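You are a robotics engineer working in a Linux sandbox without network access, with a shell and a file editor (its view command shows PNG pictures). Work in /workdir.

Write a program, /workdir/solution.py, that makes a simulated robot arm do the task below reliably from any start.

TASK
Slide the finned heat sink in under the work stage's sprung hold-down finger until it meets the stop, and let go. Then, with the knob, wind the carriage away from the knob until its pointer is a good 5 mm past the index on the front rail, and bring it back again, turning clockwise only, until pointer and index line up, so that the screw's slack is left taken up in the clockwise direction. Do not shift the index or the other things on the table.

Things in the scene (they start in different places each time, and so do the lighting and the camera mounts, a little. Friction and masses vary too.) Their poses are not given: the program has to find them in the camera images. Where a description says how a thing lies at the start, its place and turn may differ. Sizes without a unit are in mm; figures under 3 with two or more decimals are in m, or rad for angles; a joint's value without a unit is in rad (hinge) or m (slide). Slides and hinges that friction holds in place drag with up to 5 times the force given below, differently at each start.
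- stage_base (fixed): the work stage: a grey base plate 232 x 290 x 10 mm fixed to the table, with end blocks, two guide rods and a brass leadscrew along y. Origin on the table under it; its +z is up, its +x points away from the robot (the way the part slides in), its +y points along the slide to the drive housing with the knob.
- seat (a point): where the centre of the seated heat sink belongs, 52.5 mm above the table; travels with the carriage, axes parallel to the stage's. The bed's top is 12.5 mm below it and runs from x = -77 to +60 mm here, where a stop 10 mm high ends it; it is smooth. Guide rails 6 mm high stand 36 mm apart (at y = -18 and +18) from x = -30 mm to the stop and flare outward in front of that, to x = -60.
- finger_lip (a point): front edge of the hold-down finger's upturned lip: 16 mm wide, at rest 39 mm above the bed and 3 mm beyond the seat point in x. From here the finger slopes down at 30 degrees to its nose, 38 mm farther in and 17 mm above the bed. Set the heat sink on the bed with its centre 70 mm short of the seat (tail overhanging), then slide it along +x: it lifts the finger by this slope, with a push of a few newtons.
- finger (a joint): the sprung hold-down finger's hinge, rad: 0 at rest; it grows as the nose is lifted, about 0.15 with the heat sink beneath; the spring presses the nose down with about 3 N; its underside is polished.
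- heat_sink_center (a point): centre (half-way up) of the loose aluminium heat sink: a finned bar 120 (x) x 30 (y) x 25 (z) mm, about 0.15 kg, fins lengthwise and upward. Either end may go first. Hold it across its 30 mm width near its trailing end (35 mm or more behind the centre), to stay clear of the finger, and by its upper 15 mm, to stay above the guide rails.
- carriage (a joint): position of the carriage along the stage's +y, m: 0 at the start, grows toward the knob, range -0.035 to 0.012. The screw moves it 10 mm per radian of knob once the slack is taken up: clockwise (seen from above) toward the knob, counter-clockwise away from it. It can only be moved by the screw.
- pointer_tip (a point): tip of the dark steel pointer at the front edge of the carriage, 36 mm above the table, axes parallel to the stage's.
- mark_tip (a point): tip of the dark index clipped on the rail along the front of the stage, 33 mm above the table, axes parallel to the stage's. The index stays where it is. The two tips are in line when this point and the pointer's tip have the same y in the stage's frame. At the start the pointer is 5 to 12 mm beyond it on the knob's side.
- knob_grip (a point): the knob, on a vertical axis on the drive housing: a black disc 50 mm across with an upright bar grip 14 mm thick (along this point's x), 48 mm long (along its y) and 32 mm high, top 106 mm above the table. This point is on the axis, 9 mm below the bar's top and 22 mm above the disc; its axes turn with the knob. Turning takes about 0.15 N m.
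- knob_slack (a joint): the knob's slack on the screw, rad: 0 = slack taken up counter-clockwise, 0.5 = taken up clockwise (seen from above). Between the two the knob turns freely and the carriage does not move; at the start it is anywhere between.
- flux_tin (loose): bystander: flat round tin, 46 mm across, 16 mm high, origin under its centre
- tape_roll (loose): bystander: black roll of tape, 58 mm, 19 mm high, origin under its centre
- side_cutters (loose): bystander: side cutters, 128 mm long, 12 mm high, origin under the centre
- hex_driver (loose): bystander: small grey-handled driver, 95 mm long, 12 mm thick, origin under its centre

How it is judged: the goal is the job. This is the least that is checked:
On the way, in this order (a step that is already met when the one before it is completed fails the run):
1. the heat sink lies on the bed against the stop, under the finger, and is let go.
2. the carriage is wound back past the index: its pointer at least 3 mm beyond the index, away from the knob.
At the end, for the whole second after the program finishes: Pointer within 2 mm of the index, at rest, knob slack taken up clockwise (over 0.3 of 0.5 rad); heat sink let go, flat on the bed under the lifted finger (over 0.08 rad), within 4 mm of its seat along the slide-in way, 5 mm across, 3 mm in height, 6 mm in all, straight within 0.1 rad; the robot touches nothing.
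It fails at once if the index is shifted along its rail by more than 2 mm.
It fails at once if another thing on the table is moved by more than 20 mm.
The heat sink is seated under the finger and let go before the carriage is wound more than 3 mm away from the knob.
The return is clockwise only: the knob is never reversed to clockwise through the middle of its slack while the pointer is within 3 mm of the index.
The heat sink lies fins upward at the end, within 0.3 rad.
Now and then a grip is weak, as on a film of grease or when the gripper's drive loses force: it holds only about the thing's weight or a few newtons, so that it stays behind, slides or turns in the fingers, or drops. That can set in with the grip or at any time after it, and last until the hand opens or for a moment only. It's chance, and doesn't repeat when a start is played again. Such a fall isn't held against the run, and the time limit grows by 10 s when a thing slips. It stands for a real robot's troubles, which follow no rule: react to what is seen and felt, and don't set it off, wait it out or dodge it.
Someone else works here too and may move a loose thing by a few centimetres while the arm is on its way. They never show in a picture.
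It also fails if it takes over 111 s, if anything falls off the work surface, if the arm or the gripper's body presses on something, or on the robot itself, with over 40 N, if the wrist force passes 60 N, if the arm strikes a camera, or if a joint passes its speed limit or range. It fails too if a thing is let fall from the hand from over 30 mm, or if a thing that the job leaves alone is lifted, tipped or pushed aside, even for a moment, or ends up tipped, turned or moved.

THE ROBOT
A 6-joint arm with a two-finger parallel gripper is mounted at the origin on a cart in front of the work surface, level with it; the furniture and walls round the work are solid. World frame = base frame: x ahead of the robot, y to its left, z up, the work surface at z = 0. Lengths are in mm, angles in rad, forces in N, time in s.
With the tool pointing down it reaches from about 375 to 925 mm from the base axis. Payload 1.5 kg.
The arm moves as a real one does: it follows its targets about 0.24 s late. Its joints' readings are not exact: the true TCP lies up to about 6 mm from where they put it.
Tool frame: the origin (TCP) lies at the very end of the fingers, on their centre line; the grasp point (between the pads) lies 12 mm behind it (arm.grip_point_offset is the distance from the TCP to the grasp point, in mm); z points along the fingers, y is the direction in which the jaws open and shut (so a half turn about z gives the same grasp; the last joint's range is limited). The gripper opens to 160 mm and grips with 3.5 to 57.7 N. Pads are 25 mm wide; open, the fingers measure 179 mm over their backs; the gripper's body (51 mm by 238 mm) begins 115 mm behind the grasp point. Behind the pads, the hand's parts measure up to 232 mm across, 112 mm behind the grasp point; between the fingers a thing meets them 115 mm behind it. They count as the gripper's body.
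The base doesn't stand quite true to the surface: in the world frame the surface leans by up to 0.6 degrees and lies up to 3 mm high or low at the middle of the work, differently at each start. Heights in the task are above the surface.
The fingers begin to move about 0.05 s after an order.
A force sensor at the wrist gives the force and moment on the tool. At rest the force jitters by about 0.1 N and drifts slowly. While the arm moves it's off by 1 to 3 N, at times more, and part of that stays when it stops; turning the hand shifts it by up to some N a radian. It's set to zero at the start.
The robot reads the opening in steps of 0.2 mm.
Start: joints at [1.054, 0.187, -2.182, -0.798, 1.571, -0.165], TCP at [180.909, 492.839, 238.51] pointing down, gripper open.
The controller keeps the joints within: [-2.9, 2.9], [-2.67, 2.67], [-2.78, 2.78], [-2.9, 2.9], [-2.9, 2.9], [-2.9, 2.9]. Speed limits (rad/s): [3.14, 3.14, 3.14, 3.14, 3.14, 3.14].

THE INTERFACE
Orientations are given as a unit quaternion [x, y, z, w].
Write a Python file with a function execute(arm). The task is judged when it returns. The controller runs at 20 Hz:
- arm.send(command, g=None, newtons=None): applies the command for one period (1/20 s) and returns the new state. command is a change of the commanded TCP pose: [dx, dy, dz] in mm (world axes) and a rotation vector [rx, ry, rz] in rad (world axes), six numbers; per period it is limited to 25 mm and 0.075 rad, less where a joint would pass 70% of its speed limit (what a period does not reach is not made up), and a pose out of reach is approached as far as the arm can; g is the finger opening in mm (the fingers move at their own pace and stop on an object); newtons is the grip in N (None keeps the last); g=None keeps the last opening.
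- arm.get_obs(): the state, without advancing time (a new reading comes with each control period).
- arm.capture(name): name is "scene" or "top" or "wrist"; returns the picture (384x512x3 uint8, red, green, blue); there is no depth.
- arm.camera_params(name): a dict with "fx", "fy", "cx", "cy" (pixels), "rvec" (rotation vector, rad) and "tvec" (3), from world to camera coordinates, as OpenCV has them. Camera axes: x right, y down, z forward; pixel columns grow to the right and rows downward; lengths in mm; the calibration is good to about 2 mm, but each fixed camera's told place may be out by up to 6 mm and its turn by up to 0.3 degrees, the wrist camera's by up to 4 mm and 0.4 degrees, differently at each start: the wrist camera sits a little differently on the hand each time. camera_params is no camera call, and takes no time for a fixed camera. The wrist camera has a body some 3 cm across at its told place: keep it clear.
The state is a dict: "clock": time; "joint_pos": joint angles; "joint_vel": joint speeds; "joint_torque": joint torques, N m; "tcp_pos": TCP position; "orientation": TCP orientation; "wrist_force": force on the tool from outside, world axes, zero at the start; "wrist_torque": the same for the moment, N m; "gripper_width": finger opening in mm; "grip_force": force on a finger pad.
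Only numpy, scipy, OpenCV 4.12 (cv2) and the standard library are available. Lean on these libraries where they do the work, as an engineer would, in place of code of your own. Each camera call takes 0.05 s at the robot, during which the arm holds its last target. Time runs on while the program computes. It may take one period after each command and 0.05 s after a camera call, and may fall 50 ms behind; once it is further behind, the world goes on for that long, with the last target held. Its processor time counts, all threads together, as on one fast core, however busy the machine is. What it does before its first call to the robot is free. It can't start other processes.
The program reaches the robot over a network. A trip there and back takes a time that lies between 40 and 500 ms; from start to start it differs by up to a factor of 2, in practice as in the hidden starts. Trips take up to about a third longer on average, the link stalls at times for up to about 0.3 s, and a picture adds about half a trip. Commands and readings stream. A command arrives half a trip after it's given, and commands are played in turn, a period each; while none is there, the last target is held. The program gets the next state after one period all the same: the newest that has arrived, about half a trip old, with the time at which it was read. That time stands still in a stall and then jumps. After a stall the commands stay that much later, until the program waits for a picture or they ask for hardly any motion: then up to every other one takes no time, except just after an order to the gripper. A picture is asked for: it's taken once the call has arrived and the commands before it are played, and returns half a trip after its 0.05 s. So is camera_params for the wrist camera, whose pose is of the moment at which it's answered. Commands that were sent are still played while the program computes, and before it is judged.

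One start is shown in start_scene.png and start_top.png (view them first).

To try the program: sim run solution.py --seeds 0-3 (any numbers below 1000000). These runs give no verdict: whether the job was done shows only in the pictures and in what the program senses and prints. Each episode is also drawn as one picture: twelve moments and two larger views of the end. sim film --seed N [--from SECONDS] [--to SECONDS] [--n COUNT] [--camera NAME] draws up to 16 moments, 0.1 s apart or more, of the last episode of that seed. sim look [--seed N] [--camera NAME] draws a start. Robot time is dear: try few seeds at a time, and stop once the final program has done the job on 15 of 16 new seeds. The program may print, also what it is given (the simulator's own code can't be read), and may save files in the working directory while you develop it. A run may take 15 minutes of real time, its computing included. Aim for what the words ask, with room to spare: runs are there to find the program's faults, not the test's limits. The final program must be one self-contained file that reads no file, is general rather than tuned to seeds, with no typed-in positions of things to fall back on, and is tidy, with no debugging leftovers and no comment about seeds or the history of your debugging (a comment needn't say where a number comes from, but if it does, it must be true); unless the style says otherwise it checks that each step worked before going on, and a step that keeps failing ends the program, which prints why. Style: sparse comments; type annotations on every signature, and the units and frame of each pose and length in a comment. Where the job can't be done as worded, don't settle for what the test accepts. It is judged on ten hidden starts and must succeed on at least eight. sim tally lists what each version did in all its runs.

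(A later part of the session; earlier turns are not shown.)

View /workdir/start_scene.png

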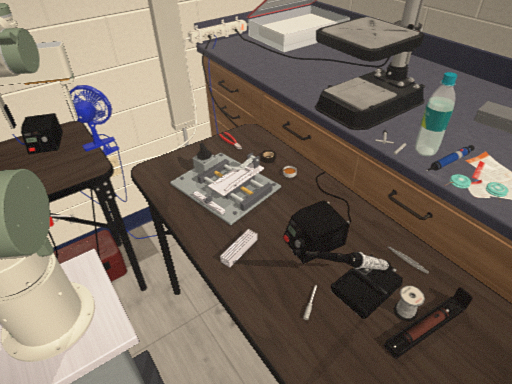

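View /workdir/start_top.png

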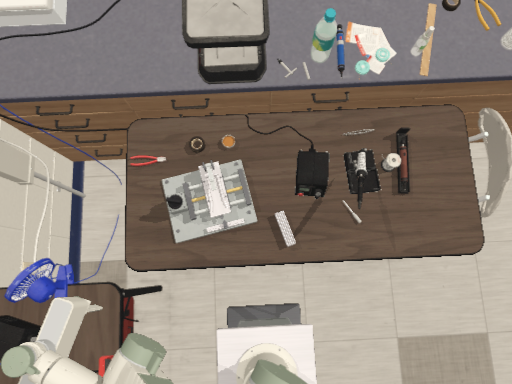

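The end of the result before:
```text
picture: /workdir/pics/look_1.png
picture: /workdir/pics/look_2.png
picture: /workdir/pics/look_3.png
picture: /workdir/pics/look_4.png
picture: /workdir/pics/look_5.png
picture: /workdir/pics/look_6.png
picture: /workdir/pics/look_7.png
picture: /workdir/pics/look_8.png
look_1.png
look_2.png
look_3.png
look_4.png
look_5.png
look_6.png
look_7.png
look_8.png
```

```bash
cd /workdir; python3 -c "
import cv2,numpy as np
ims=[cv2.imread(f'pics/look_{i}.png') for i in range(1,9)]
print([i.shape for i in ims])
cv2.imwrite('m.png',np.vstack([np.hstack(ims[0:3]),np.hstack(ims[3:6])]))
"
```

View /workdir/m.png

View /workdir/pics/look_7.png

```text
[(384, 512, 3), (384, 512, 3), (384, 512, 3), (384, 512, 3), (384, 512, 3), (384, 512, 3), (384, 512, 3), (384, 512, 3)]
```

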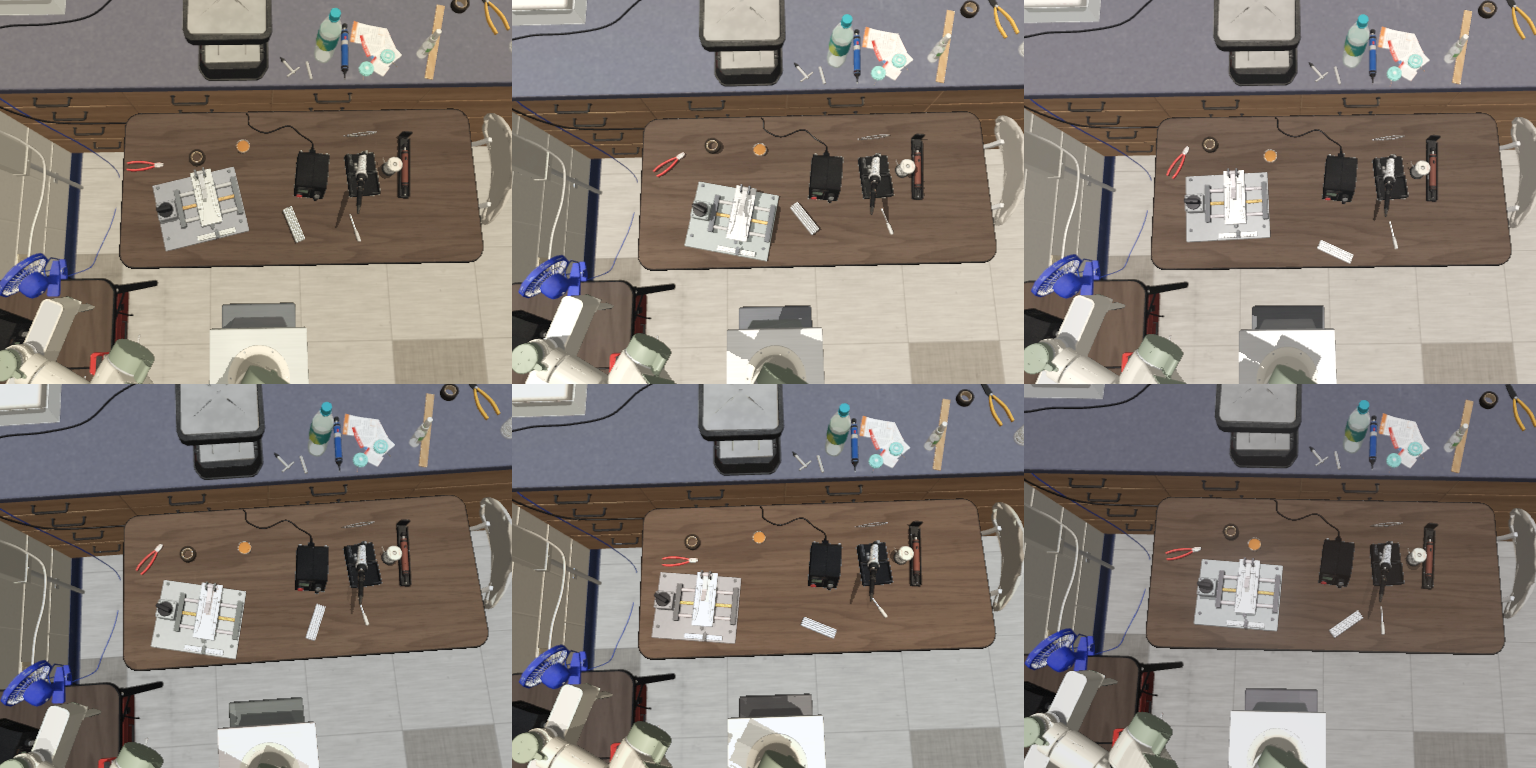

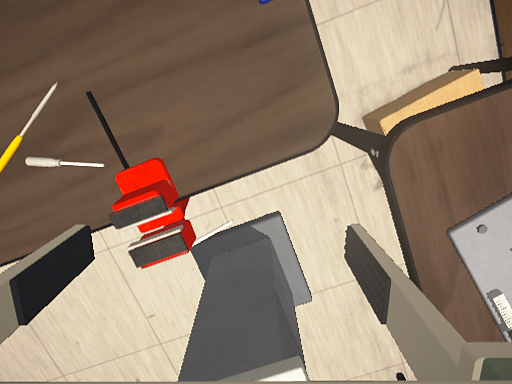

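```bash
cd /workdir; mkdir -p d; cat > e0.py <<'E'
import numpy as np, cv2, pickle, time
from scipy.spatial.transform import Rotation as R
def execute(arm):
    s=arm.get_obs(); print(s, arm.grip_point_offset)
    print([a for a in dir(arm) if not a.startswith('_')])
    for n in ['top','scene','wrist']:
        p=arm.camera_params(n); print(n,p)
        Rc=R.from_rotvec(p['rvec']).as_matrix(); C=-Rc.T@np.array(p['tvec']); print(C,Rc.T)
    Rt=R.from_quat(s['orientation']).as_matrix(); print(Rt)
    print('cam in tool',Rt.T@(C-s['tcp_pos']),Rt.T@Rc.T)
    for i in range(30):
        s=arm.send([0,0,5 if i<10 else 0,0,0,0], g=60); print(s['clock'],s['tcp_pos'],s['gripper_width'],s['wrist_force'])
    arm.capture('wrist'); print(arm.get_obs()['clock'])
    arm.camera_params('wrist'); print(arm.get_obs()['clock'])
E
sim run e0.py --seeds 0
```

```text
seed 0: ran (3.66 s)
  peaks (forces smoothed over 0.04 s; joint_speed as a share of its limit): {'wrist_N': 0.94, 'joint_speed': 0.11}
  printed:
    {'clock': 0.0, 'joint_pos': array([ 1.05377506,  0.1925469 , -2.18151856, -0.79191328,  1.57084406,
           -0.16527979]), 'joint_vel': array([ 9.38296354e-05, -1.43846363e-04, -7.80421043e-05, -3.78077293e-04,
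           -4.52035778e-04,  1.01532767e-04]), 'joint_torque': array([-1.16980253e-01, -3.22391723e+01,  2.14040424e+01, -4.98240741e+00,
           -9.79497125e-03,  1.37494447e-02]), 'tcp_pos': array([179.83271332, 490.94548306, 234.44967829]), 'orientation': array([ 0.81990551,  0.57247071, -0.00513703,  0.00241869]), 'wrist_force': array([0., 0., 0.]), 'wrist_torque': array([-4.44335531e-05, -6.25194288e-04,  3.78186527e-04]), 'grip_force': 0.0, 'gripper_width': 159.962} 11.5
    ['MotionError', 'camera_params', 'capture', 'get_obs', 'grip_point_offset', 'send']
    top {'fx': 398.62951981136206, 'fy': 398.62951981136206, 'cx': 262.2330884149639, 'cy': 190.67198152504798, 'rvec': array([ 2.10541578, -2.1158363 ,  0.21479387]), 'tvec': array([   3.89541204,  627.80194939, 1272.477044  ])}
    [ 353.08413334   -3.88833629 1374.28700243] [[-0.00446841 -0.97867148  0.20538299]
     [-0.99997982  0.00530058  0.00350179]
     [-0.00451576 -0.20536319 -0.97867541]]
    scene {'fx': 368.2265343445965, 'fy': 368.2265343445965, 'cx': 258.1437175146766, 'cy': 190.44314760541607, 'rvec': array([ 2.17076127, -0.72180325,  0.29710712]), 'tvec': array([-496.09848091,  288.65433151,  844.13254561])}
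    [ 148.91910695 -676.79405778  749.5116299 ] [[ 0.80864127 -0.39666201  0.43446353]
     [-0.58757017 -0.50772131  0.63006378]
     [-0.02933597 -0.76477338 -0.64363116]]
    wrist {'fx': 335.27462696179356, 'fy': 335.27462696179356, 'cx': 257.6761150560554, 'cy': 193.0876280553385, 'rvec': array([-2.82126827,  0.50183897,  0.07358705]), 'tvec': array([-21.44874693, 466.17399089, 582.56083722])}
    [231.09991011 563.81522015 431.11552589] [[ 0.93855989 -0.33116379 -0.0971384 ]
     [-0.34511044 -0.90225271 -0.25853207]
     [-0.00202692  0.27617131 -0.96110629]]
    [[ 0.34450179  0.93876863 -0.00565449]
     [ 0.93871893 -0.34454287 -0.00984779]
     [-0.01119301 -0.0019154  -0.99993552]]
    cam in tool [  83.86455932   22.64459524 -197.6606629 ] [[-6.03460464e-04 -9.64139407e-01 -2.65395630e-01]
     [ 9.99999811e-01 -5.50426193e-04 -2.74204840e-04]
     [ 1.18290985e-04 -2.65395746e-01  9.64139556e-01]]
    0.1667 [179.81622999 490.92327504 234.40181672] 159.962 [ 0.06896545 -0.02889128  0.06220865]
    0.2083 [179.81387752 490.99733181 234.47956483] 159.962 [-0.02134499  0.01104451  0.05218945]
    0.25 [179.82644835 490.95162035 234.43276599] 159.962 [-0.07600884 -0.14156191  0.01327166]
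    0.2667 [179.81364217 490.95329533 234.45454926] 159.962 [-0.01417303 -0.0875366  -0.04732146]
    0.3583 [179.81802143 490.95768069 234.45402925] 159.962 [ 0.00452619 -0.29222718  0.00702303]
    0.4167 [179.81789455 490.90374098 234.46798865] 156.57399999999998 [-0.21482072  0.08205399 -0.34812134]
    0.45 [179.77309698 490.72349868 234.73990656] 151.734 [ 0.1927723   0.01243611 -0.68419661]
    0.5 [179.73579574 490.67710928 236.40393135] 142.78 [-0.09713144 -0.1876322  -0.99102691]
    0.5667 [180.05615732 491.33198016 241.04006415] 129.712 [-0.02832308  0.29848019 -1.32268699]
    0.6167 [180.39858308 491.94934927 245.53512813] 119.78999999999999 [-0.26108808  0.17285521 -0.43656285]
    0.65 [180.60364584 492.33418667 248.80080606] 113.01400000000001 [-0.22407194  0.64473129 -0.03421075]
    0.6917 [180.80288949 492.66488345 252.91418175] 104.544 [-0.51678575  0.29584583 -0.08106718]
    0.775 [180.91795707 492.94137166 260.98813972] 87.604 [-0.65651403  0.13782273  0.2824201 ]
    0.8167 [180.95418028 492.92390979 264.93595916] 79.134 [-0.66716002 -0.08423885  0.10944169]
    0.8667 [180.95856461 492.92037133 269.74480135] 68.97 [-0.13809342 -0.28958331 -0.50036299]
    0.9083 [180.95867157 492.9875509  273.7595939 ] 63.645999999999994 [-0.13545777 -0.33987772 -0.48760465]
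    0.9583 [181.10769697 493.33063726 278.41662278] 61.226 [-0.50361885 -0.21840169  0.48725293]
    1.0 [181.31908212 493.67793252 281.70918016] 60.5 [0.12937519 0.27325204 0.5202654 ]
    1.0583 [181.26881456 493.60835378 284.41152126] 60.257999999999996 [-0.11391936  0.27632825  0.55424071]
    1.0917 [181.12559287 493.32711611 285.20272412] 60.016 [-0.08436168  0.11258936  0.41294729]
    1.1667 [180.82113761 492.75483892 286.07856467] 60.016 [-0.01807769  0.02918313 -0.24771721]
    1.1917 [180.77931495 492.62592606 286.21881446] 60.016 [-0.11196798 -0.0771394  -0.07416389]
    1.2417 [180.68855365 492.53352416 286.57119028] 60.016 [-0.13009981  0.13970046 -0.15808768]
    1.2917 [180.70984775 492.5089584  286.91388013] 60.016 [-0.09645579 -0.1540891  -0.0487917 ]
    1.3667 [180.76429976 492.59727907 287.40426866] 60.016 [-0.19628188  0.40111857 -0.01403375]
    1.425 [180.77398563 492.63537759 287.64143304] 60.016 [-0.01930803  0.20122607 -0.22962163]
    1.475 [180.7791168  492.66904704 287.82479146] 60.016 [-0.08616054  0.04467333 -0.15252824]
    1.4917 [180.78952173 492.67228821 287.90205313] 60.016 [ 0.0009618   0.07605896 -0.15273812]
    1.5583 [180.84019738 492.72222882 288.08365221] 60.016 [-0.1513323   0.03978499 -0.19153989]
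    1.6167 [180.79719643 492.72639274 288.15699828] 60.016 [-0.07752649  0.00804032 -0.07567691]
    2.0167
    2.2333
seed 0 drawn, picture: /workdir/pics/film_1_0.png
1 run
```

```bash
cd /workdir; sim look --seed 0 --camera top; python3 -c "
import cv2,numpy as np
ims=[cv2.imread(f'pics/look_{i}.png')[110:280,110:400] for i in (9,2,4,6)]
ims=[cv2.resize(i,None,fx=3,fy=3,interpolation=cv2.INTER_CUBIC) for i in ims]
cv2.imwrite('m.png',np.vstack([np.hstack(ims[0:2]),np.hstack(ims[2:4])]))
"
```

View /workdir/m.png

```text
picture: /workdir/pics/look_9.png
```

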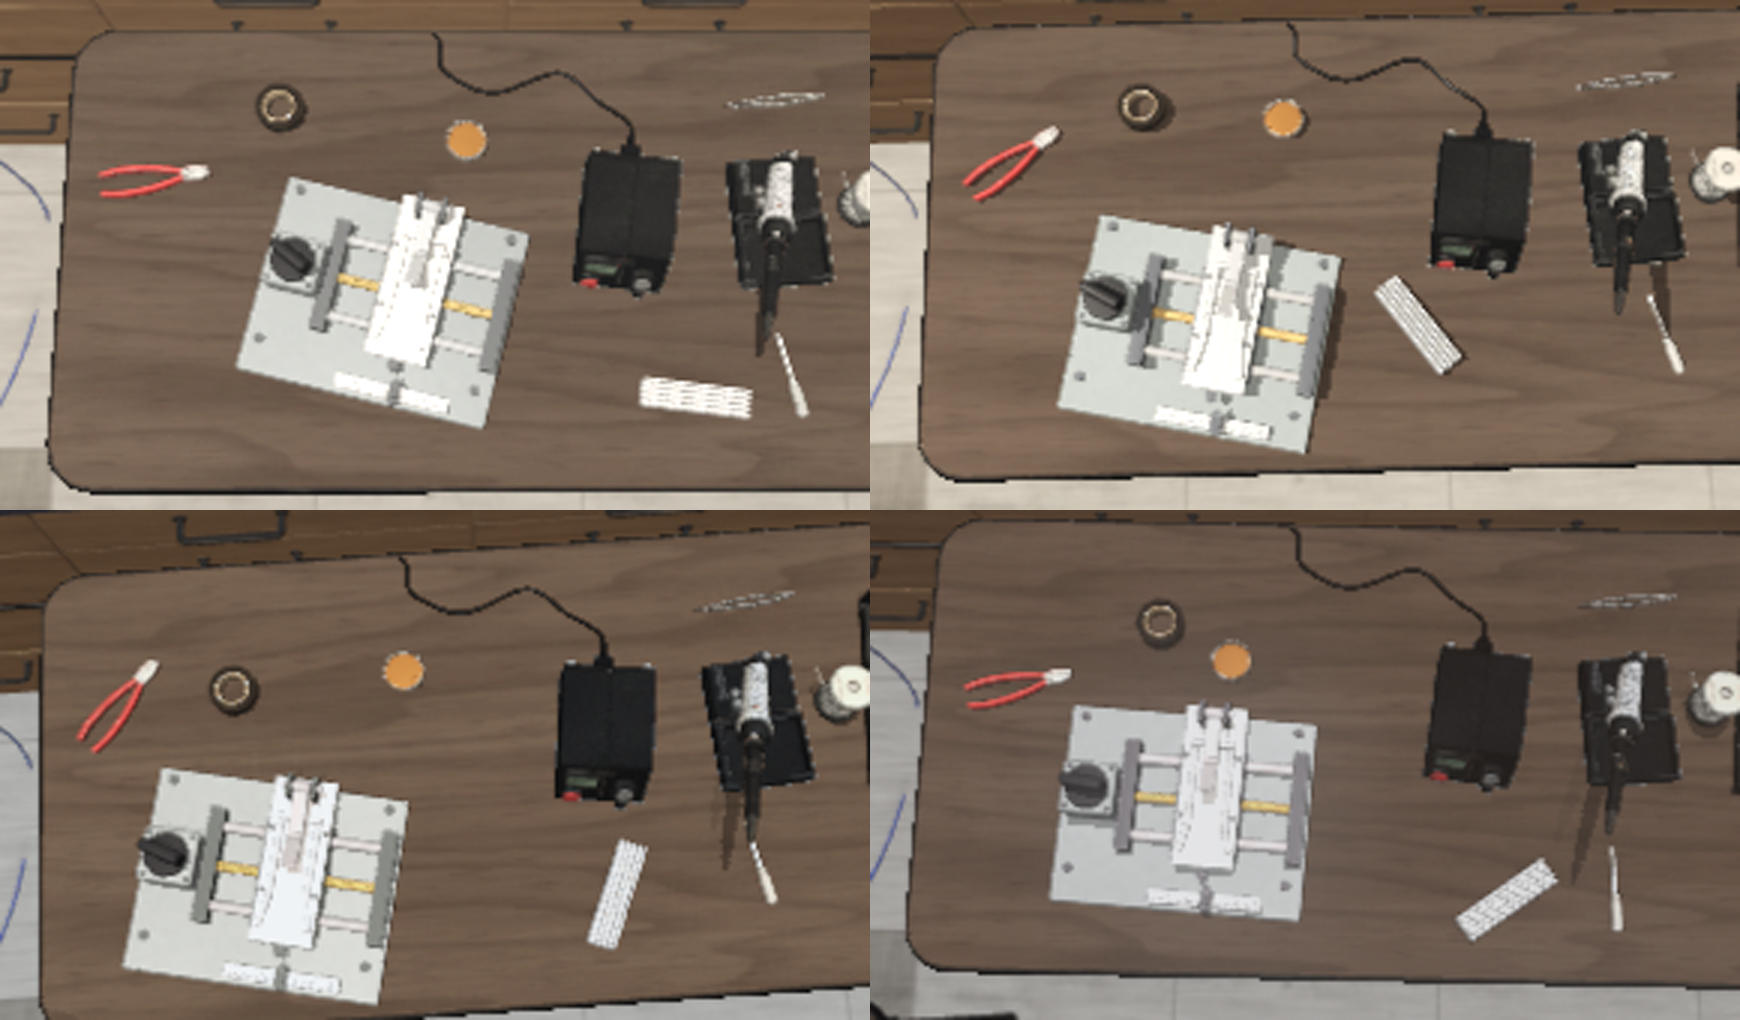

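```bash
cd /workdir; cat > base.py <<'E'
import numpy as np, cv2, pickle, time
from scipy.spatial.transform import Rotation as R
def down(yaw, pitch=0.0):
    return R.from_euler('z',yaw)*R.from_euler('y',pitch)*R.from_euler('x',np.pi)
class Cam:
    def __init__(s,p,img=None):
        s.K=np.array([[p['fx'],0,p['cx']],[0,p['fy'],p['cy']],[0,0,1]]); s.R=R.from_rotvec(p['rvec']).as_matrix(); s.t=np.array(p['tvec']); s.C=-s.R.T@s.t; s.img=img
    def proj(s,P):
        q=(np.asarray(P,float)@s.R.T+s.t)@s.K.T; return q[...,:2]/q[...,2:]
    def back(s,uv,z):
        uv=np.asarray(uv,float); d=np.concatenate([uv,np.ones(uv.shape[:-1]+(1,))],-1)@np.linalg.inv(s.K).T@s.R
        return s.C+d*((z-s.C[2])/d[...,2:])
def coarse(cam):
    m=(cam.img.min(2)>110).astype(np.uint8)
    m=cv2.morphologyEx(m,cv2.MORPH_CLOSE,np.ones((3,3)))
    st=hs=None
    for c in cv2.findContours(m,cv2.RETR_LIST,cv2.CHAIN_APPROX_NONE)[0]:
        if len(c)<30: continue
        P=cam.back(c[:,0],12)[:,:2].astype(np.float32)
        (x,y),(a,b),t=cv2.minAreaRect(P); t=np.radians(t)
        if a<b: a,b,t=b,a,t+np.pi/2
        if not 375<np.hypot(x,y)<900: continue
        if 270<a<320 and 215<b<260: st=(x,y,(t)%np.pi-np.pi/2)
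        if 105<a<135 and 22<b<45: hs=(x,y,(t+np.pi/2)%np.pi-np.pi/2)
    return st,hs
class Rob:
    def __init__(s,arm):
        s.arm=arm; s.st=arm.get_obs(); s.p=np.array([180.909, 492.839, 238.51]); 
        x=R.from_quat(s.st['orientation']).apply([1,0,0]); s.r=down(np.arctan2(x[1],x[0])); s.log=[]; s.shots=[]
    def step(s,p,r,**k):
        s.st=s.arm.send(np.r_[p-s.p,(r*s.r.inv()).as_rotvec()],**k); s.p=np.array(p,float); s.r=r
        s.log.append((s.p,s.r.as_quat(),s.st))
    def wait(s,t,**k):
        for i in range(int(round(t*20))): s.step(s.p,s.r,**k); k={}
    def move(s,p,r=None,v=250,w=0.8,**k):
        r=s.r if r is None else r
        p=np.array(p,float); p0,r0=s.p,s.r; rv=(r*r0.inv()).as_rotvec()
        d=np.linalg.norm(p-p0)
        n=int(np.ceil(20*max(d/v,np.linalg.norm(rv)/w,np.sqrt(d/250),0.2)))
        for i in range(1,n+1):
            u=(1-np.cos(np.pi*i/n))/2
            s.step(p0+u*(p-p0),R.from_rotvec(rv*u)*r0,**k); k={}
    def shot(s,name='wrist'):
        im=s.arm.capture(name); p=s.arm.camera_params(name); s.st=s.arm.get_obs()
        s.shots.append((name,im,p,s.st)); c=Cam(p,im)
        if name=='wrist':
            Rt=R.from_quat(s.st['orientation'])
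            print(len(s.shots)-1,round(s.st['clock'],2),'err',(s.st['tcp_pos']-s.p).round(2),(Rt*s.r.inv()).as_rotvec().round(4),'cam',Rt.inv().apply(c.C-s.st['tcp_pos']).round(2),(Rt.inv()*R.from_matrix(c.R.T)).as_rotvec().round(4),s.st['wrist_force'].round(1),s.st['joint_pos'].round(2))
        return c
E
cat base.py > e1.py; cat >> e1.py <<'E'
def execute(arm):
    r=Rob(arm); c=r.shot('top'); r.shot('scene'); st,hs=coarse(c); print(st,hs)
    S=lambda x,y,z: np.r_[st[0],st[1],0]+R.from_euler('z',st[2]).apply([x,y,z])
    for (x,y,z,a) in [(-30,0,220,0),(-30,0,140,0),(-90,0,140,0),(-30,110,140,0),(-30,0,140,1.57),(-30,0,140,-1.57),(0,115,125,-1.57),(0,115,125,-0.8),(0,115,125,0),(0,115,125,0.8),(0,115,125,1.57),(-90,-10,125,0),(-90,-10,70,0),(-140,-10,70,0),(-140,-10,170,0)]:
        r.move(S(x,y,z),down(st[2]+a),g=160 if z!=125 else 14); r.wait(.8); r.shot()
    r.move([hs[0]-30,hs[1],170],down(0),g=160); r.wait(.8); r.shot()
    r.move([hs[0]+50,hs[1]-50,200],down(0)); r.wait(.8); r.shot()
    r.move([hs[0]+50,hs[1]+50,200],down(0),g=30); r.wait(.8); r.shot()
    pickle.dump((r.shots,r.log,st,hs),open('d/e1.pk','wb'))
E
sim run e1.py --seeds 0; cat > mont.py <<'E'
import cv2,numpy as np
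def mont(ims,cols=3,f=1,name='m.png'):
    ims=[cv2.resize(np.ascontiguousarray(i),None,fx=f,fy=f,interpolation=cv2.INTER_CUBIC) for i in ims]
    ims=[i if i.ndim==3 else np.dstack([i]*3) for i in ims]
    while len(ims)%cols: ims.append(ims[0]*0)
    cv2.imwrite(name,np.vstack([np.hstack(ims[i:i+cols]) for i in range(0,len(ims),cols)])[...,::-1])
E
python3 -c "
import pickle;from mont import *
s=pickle.load(open('d/e1.pk','rb'))[0]
mont([x[1] for x in s[2:11]]);mont([x[1] for x in s[11:]],name='m2.png')"
```

View /workdir/m.png

View /workdir/m2.png

```text
seed 0: ran (48.57 s)
  peaks (forces smoothed over 0.04 s; joint_speed as a share of its limit): {'wrist_N': 1.27, 'joint_speed': 0.42}
  printed:
    (580.4612426757812, 85.31036376953125, np.float64(-0.24740127368174503)) (458.9776306152344, -267.38525390625, np.float64(1.4411385980696805))
    2 4.21 err [-0.02  0.02  0.  ] [-0.  0. -0.] cam [  83.87   22.67 -197.68] [-0.2107 -0.211   1.561 ] [ 0.2 -0.4 -0.1] [ 0.01  0.29 -2.11 -0.83  1.57  0.26]
    3 6.23 err [0.07 0.01 0.08] [ 0.0001 -0.0002 -0.0001] cam [  83.85   22.65 -197.63] [-0.2108 -0.211   1.561 ] [ 0.3 -0.4  0.1] [ 0.01  0.48 -2.19 -1.1   1.57  0.26]
    4 8.17 err [ 0.01  0.01 -0.02] [ 0.      0.0001 -0.0001] cam [  83.87   22.65 -197.71] [-0.2106 -0.2109  1.561 ] [ 0.5 -0.4 -0. ] [ 0.04  0.41 -2.35 -1.19  1.57  0.29]
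    5 10.31 err [-0.02  0.    0.02] [ 0.0001  0.     -0.0001] cam [  83.87   22.66 -197.65] [-0.2108 -0.211   1.561 ] [ 0.3 -0.7 -0.1] [ 0.19  0.55 -2.03 -1.01  1.57  0.44]
    6 13.71 err [-0.03 -0.02 -0.04] [-0.0001  0.0001 -0.0001] cam [  83.87   22.67 -197.72] [-0.2108 -0.211   1.561 ] [-0.   0.   0.1] [ 0.01  0.48 -2.19 -1.1   1.57 -1.31]
    7 19.07 err [0.02 0.01 0.01] [ 0.0001 -0.     -0.0001] cam [  83.87   22.68 -197.68] [-0.2107 -0.2109  1.561 ] [-0.1 -0.9 -0. ] [ 0.01  0.48 -2.19 -1.1   1.57  1.83]
    8 21.19 err [ 0.02 -0.03  0.01] [ 0.0001 -0.     -0.0002] cam [  83.85   22.68 -197.67] [-0.2107 -0.2109  1.561 ] [-0.  -0.9  0.1] [ 0.18  0.62 -1.94 -1.    1.57  1.99]
    9 23.57 err [0.02 0.01 0.01] [ 0.     -0.     -0.0001] cam [  83.87   22.67 -197.67] [-0.2108 -0.211   1.561 ] [ 0.2 -0.8  0. ] [ 0.18  0.62 -1.94 -1.    1.57  1.22]
    10 25.98 err [-0.    0.03  0.  ] [-0.     -0.0001 -0.    ] cam [  83.88   22.7  -197.67] [-0.2108 -0.211   1.5611] [ 0.3 -0.4  0.2] [ 0.18  0.62 -1.94 -1.    1.57  0.42]
    11 28.39 err [ 0.11 -0.    0.1 ] [-0.     -0.0002 -0.0001] cam [  83.86   22.64 -197.63] [-0.2107 -0.2111  1.561 ] [-0.  -0.1 -0. ] [ 0.18  0.62 -1.94 -1.    1.57 -0.38]
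    12 30.84 err [0.12 0.02 0.07] [ 0.     -0.0002 -0.0001] cam [  83.85   22.64 -197.67] [-0.2107 -0.2111  1.561 ] [0.  0.1 0.1] [ 0.18  0.62 -1.94 -1.    1.57 -1.15]
    13 34.23 err [-0.02 -0.   -0.04] [-0.      0.0001 -0.0001] cam [  83.89   22.65 -197.7 ] [-0.2107 -0.211   1.561 ] [ 0.5 -0.5  0.1] [ 0.02  0.45 -2.38 -1.26  1.57  0.27]
    14 36.12 err [ 0.04 -0.05  0.02] [ 0.0001 -0.0001 -0.0002] cam [  83.87   22.66 -197.7 ] [-0.2107 -0.2109  1.561 ] [ 0.4 -0.6  0.2] [ 0.02  0.64 -2.4  -1.46  1.57  0.27]
    15 38.02 err [0.03 0.03 0.03] [ 0.0001 -0.0001 -0.0001] cam [  83.88   22.65 -197.66] [-0.2108 -0.211   1.561 ] [ 0.3 -0.5  0.1] [ 0.05  0.63 -2.53 -1.59  1.57  0.3 ]
    16 40.08 err [-0.08  0.08 -0.05] [-0.      0.0001  0.0001] cam [  83.87   22.64 -197.67] [-0.2107 -0.211   1.561 ] [ 0.3 -0.4 -0. ] [ 0.05  0.24 -2.47 -1.14  1.57  0.3 ]
    17 43.03 err [-0.01  0.01  0.01] [-0.  0. -0.] cam [  83.87   22.65 -197.66] [-0.2107 -0.211   1.561 ] [ 0.3 -0.2  0.3] [-0.73  0.32 -2.32 -1.07  1.57 -0.73]
    18 45.06 err [-0.    0.02  0.  ] [ 0.0001 -0.0001 -0.    ] cam [  83.87   22.64 -197.64] [-0.2107 -0.2111  1.561 ] [ 0.1 -0.3  0.1] [-0.7   0.41 -2.01 -0.85  1.57 -0.7 ]
    19 47.15 err [ 0.   -0.   -0.01] [ 0.     -0.     -0.0001] cam [  83.87   22.68 -197.7 ] [-0.2107 -0.211   1.5611] [ 0.4 -0.4  0.1] [-0.56  0.32 -2.15 -0.91  1.57 -0.56]
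seed 0 drawn, picture: /workdir/pics/film_2_0.png
1 run
```

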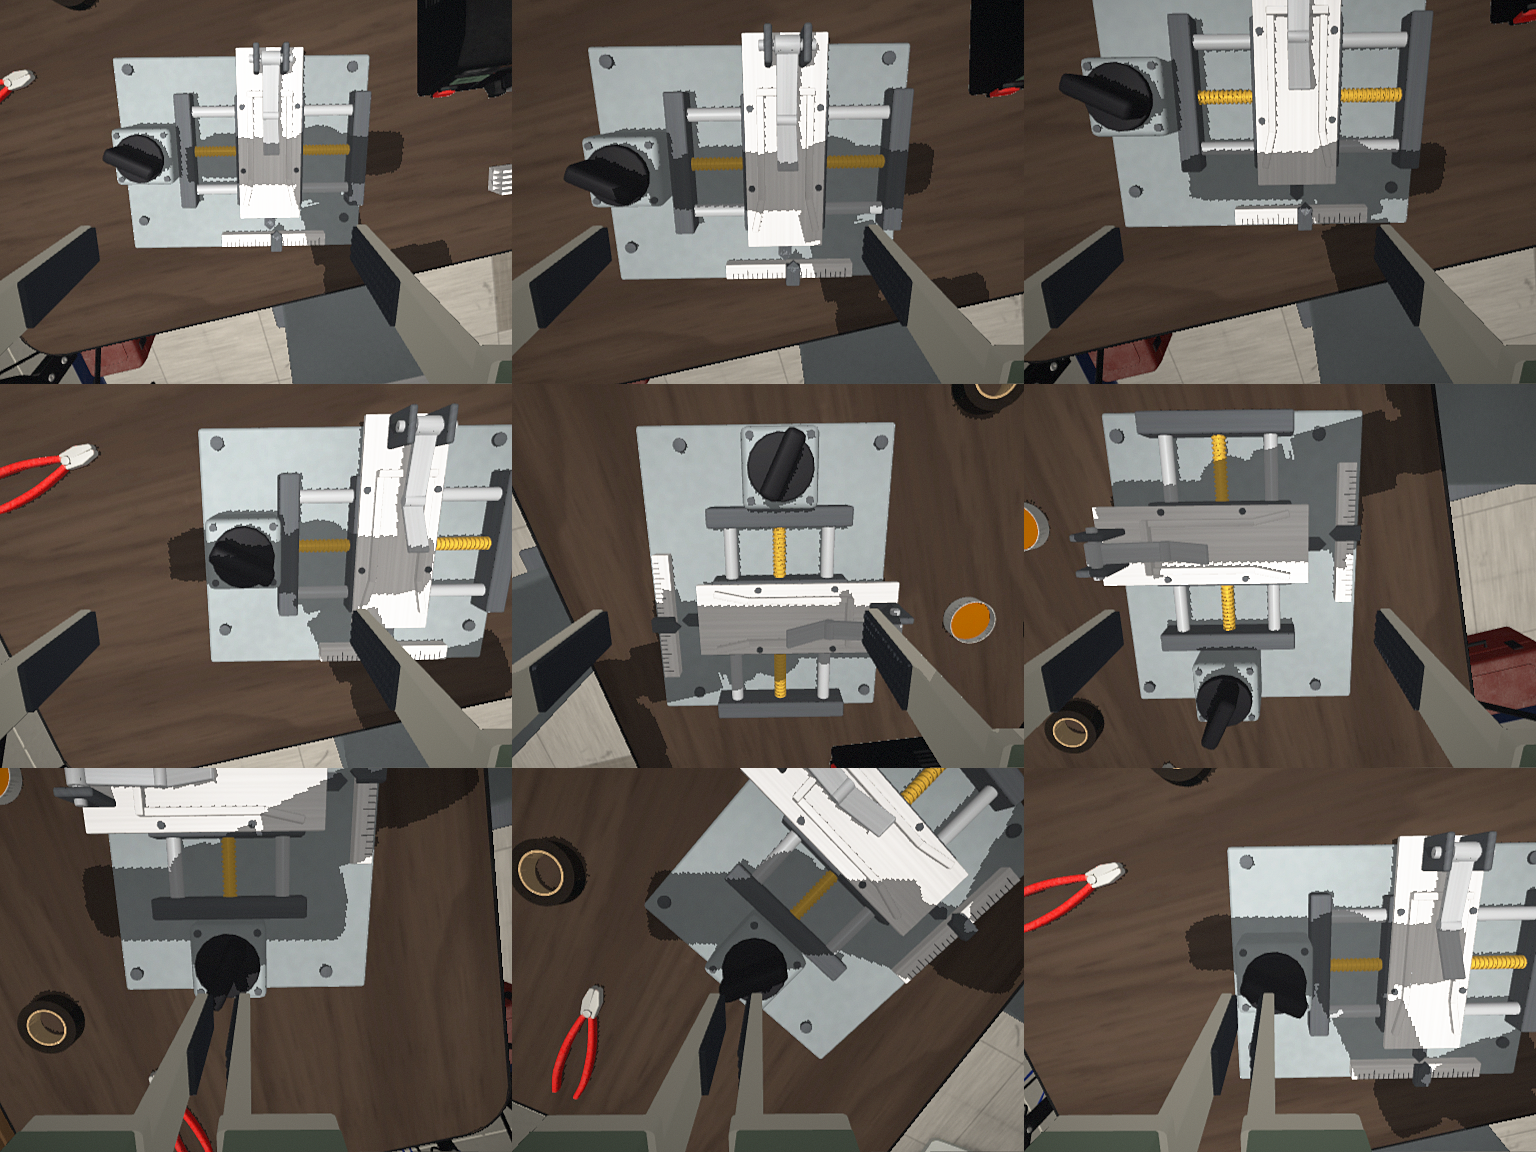

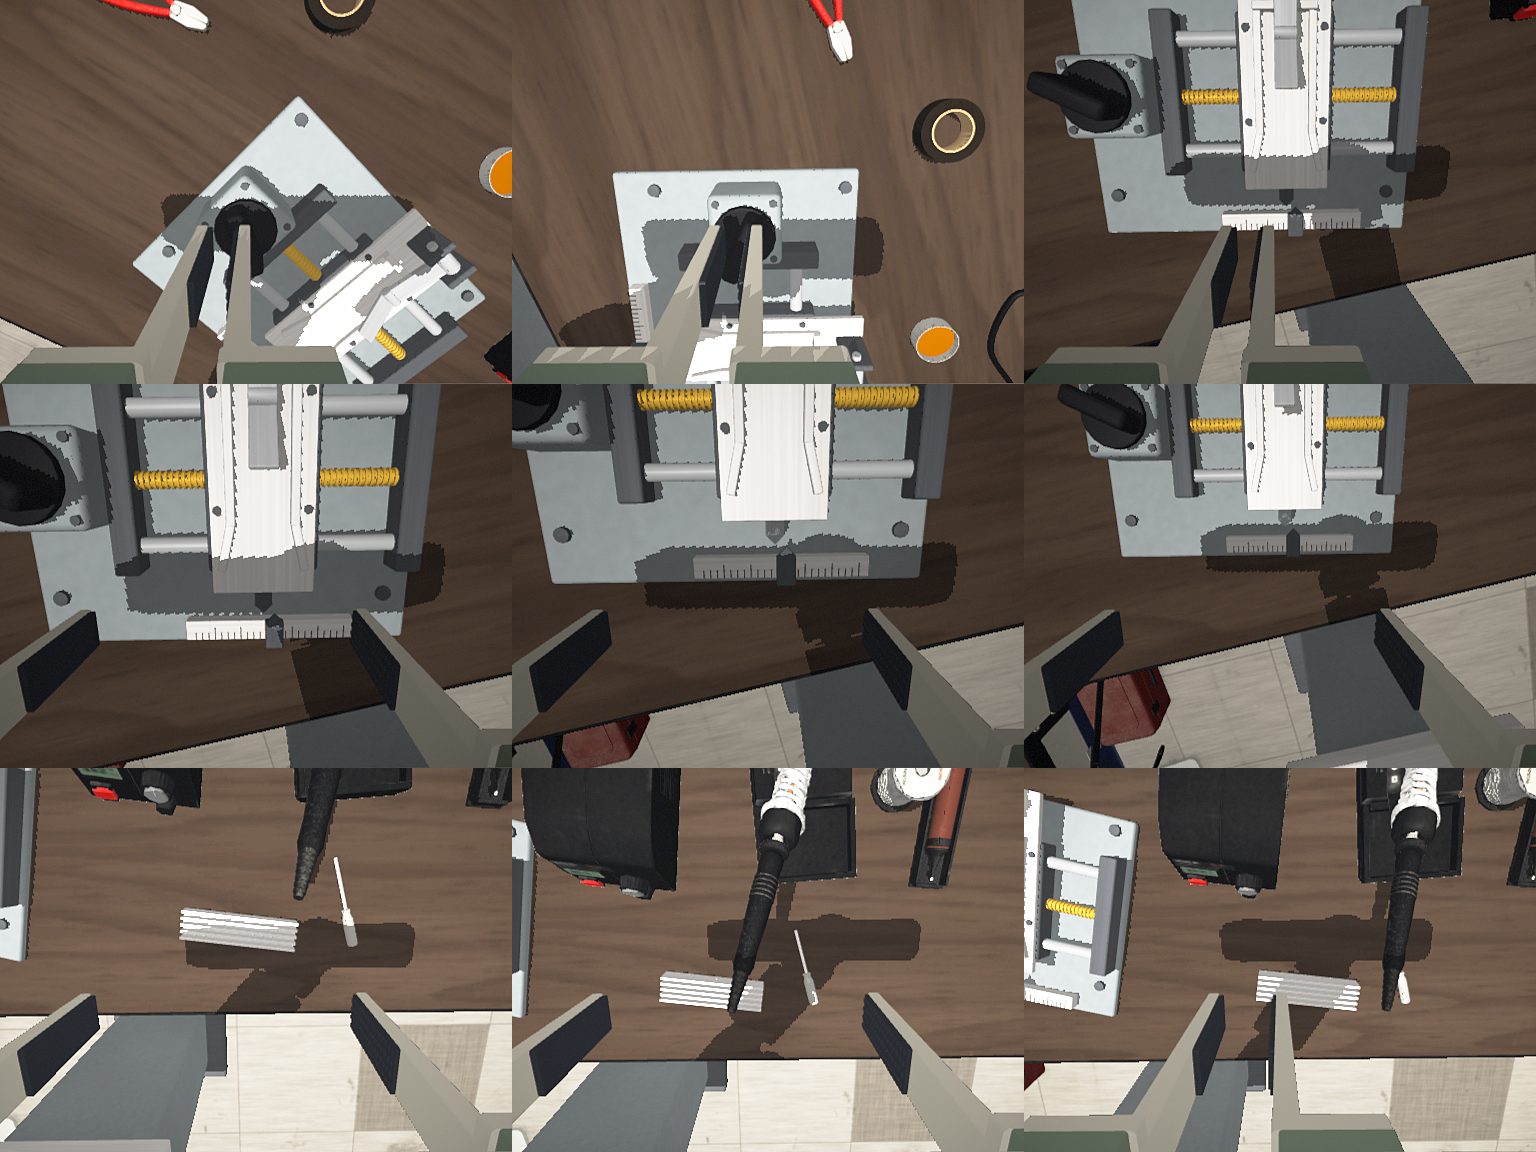

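```bash
cd /workdir; python3 -c "
import pickle;from mont import *
s=pickle.load(open('d/e1.pk','rb'))[0]
mont([s[3][1]],1,3.5);mont([s[14][1][130:290,160:380],s[15][1][80:240,160:380],s[7][1][70:230,180:400],s[6][1][150:310,100:320]],2,4,name='m2.png')
from base import *
def tri(obs):
    A=0;b=0
    for i,uv in obs:
        c=Cam(s[i][2]); d=c.back(np.array(uv),0)-c.C; d/=np.linalg.norm(d); M=np.eye(3)-np.outer(d,d); A=A+M; b=b+M@c.C
    return np.linalg.solve(A,b).round(1)
print(tri([(17,(299,129)),(18,(221,243)),(19,(365,240))]))
print(tri([(17,(106,25)),(18,(80,115)),(19,(180,116))]))
print(tri([(18,(268,66)),(19,(387,66))]))
"
```

View /workdir/m.png

View /workdir/m2.png

View /workdir/pics/film_2_0.png

```text
[ 498.2 -313.9  181.3]
[ 577.8 -159.2   47.3]
[ 621.  -348.6   98. ]
```

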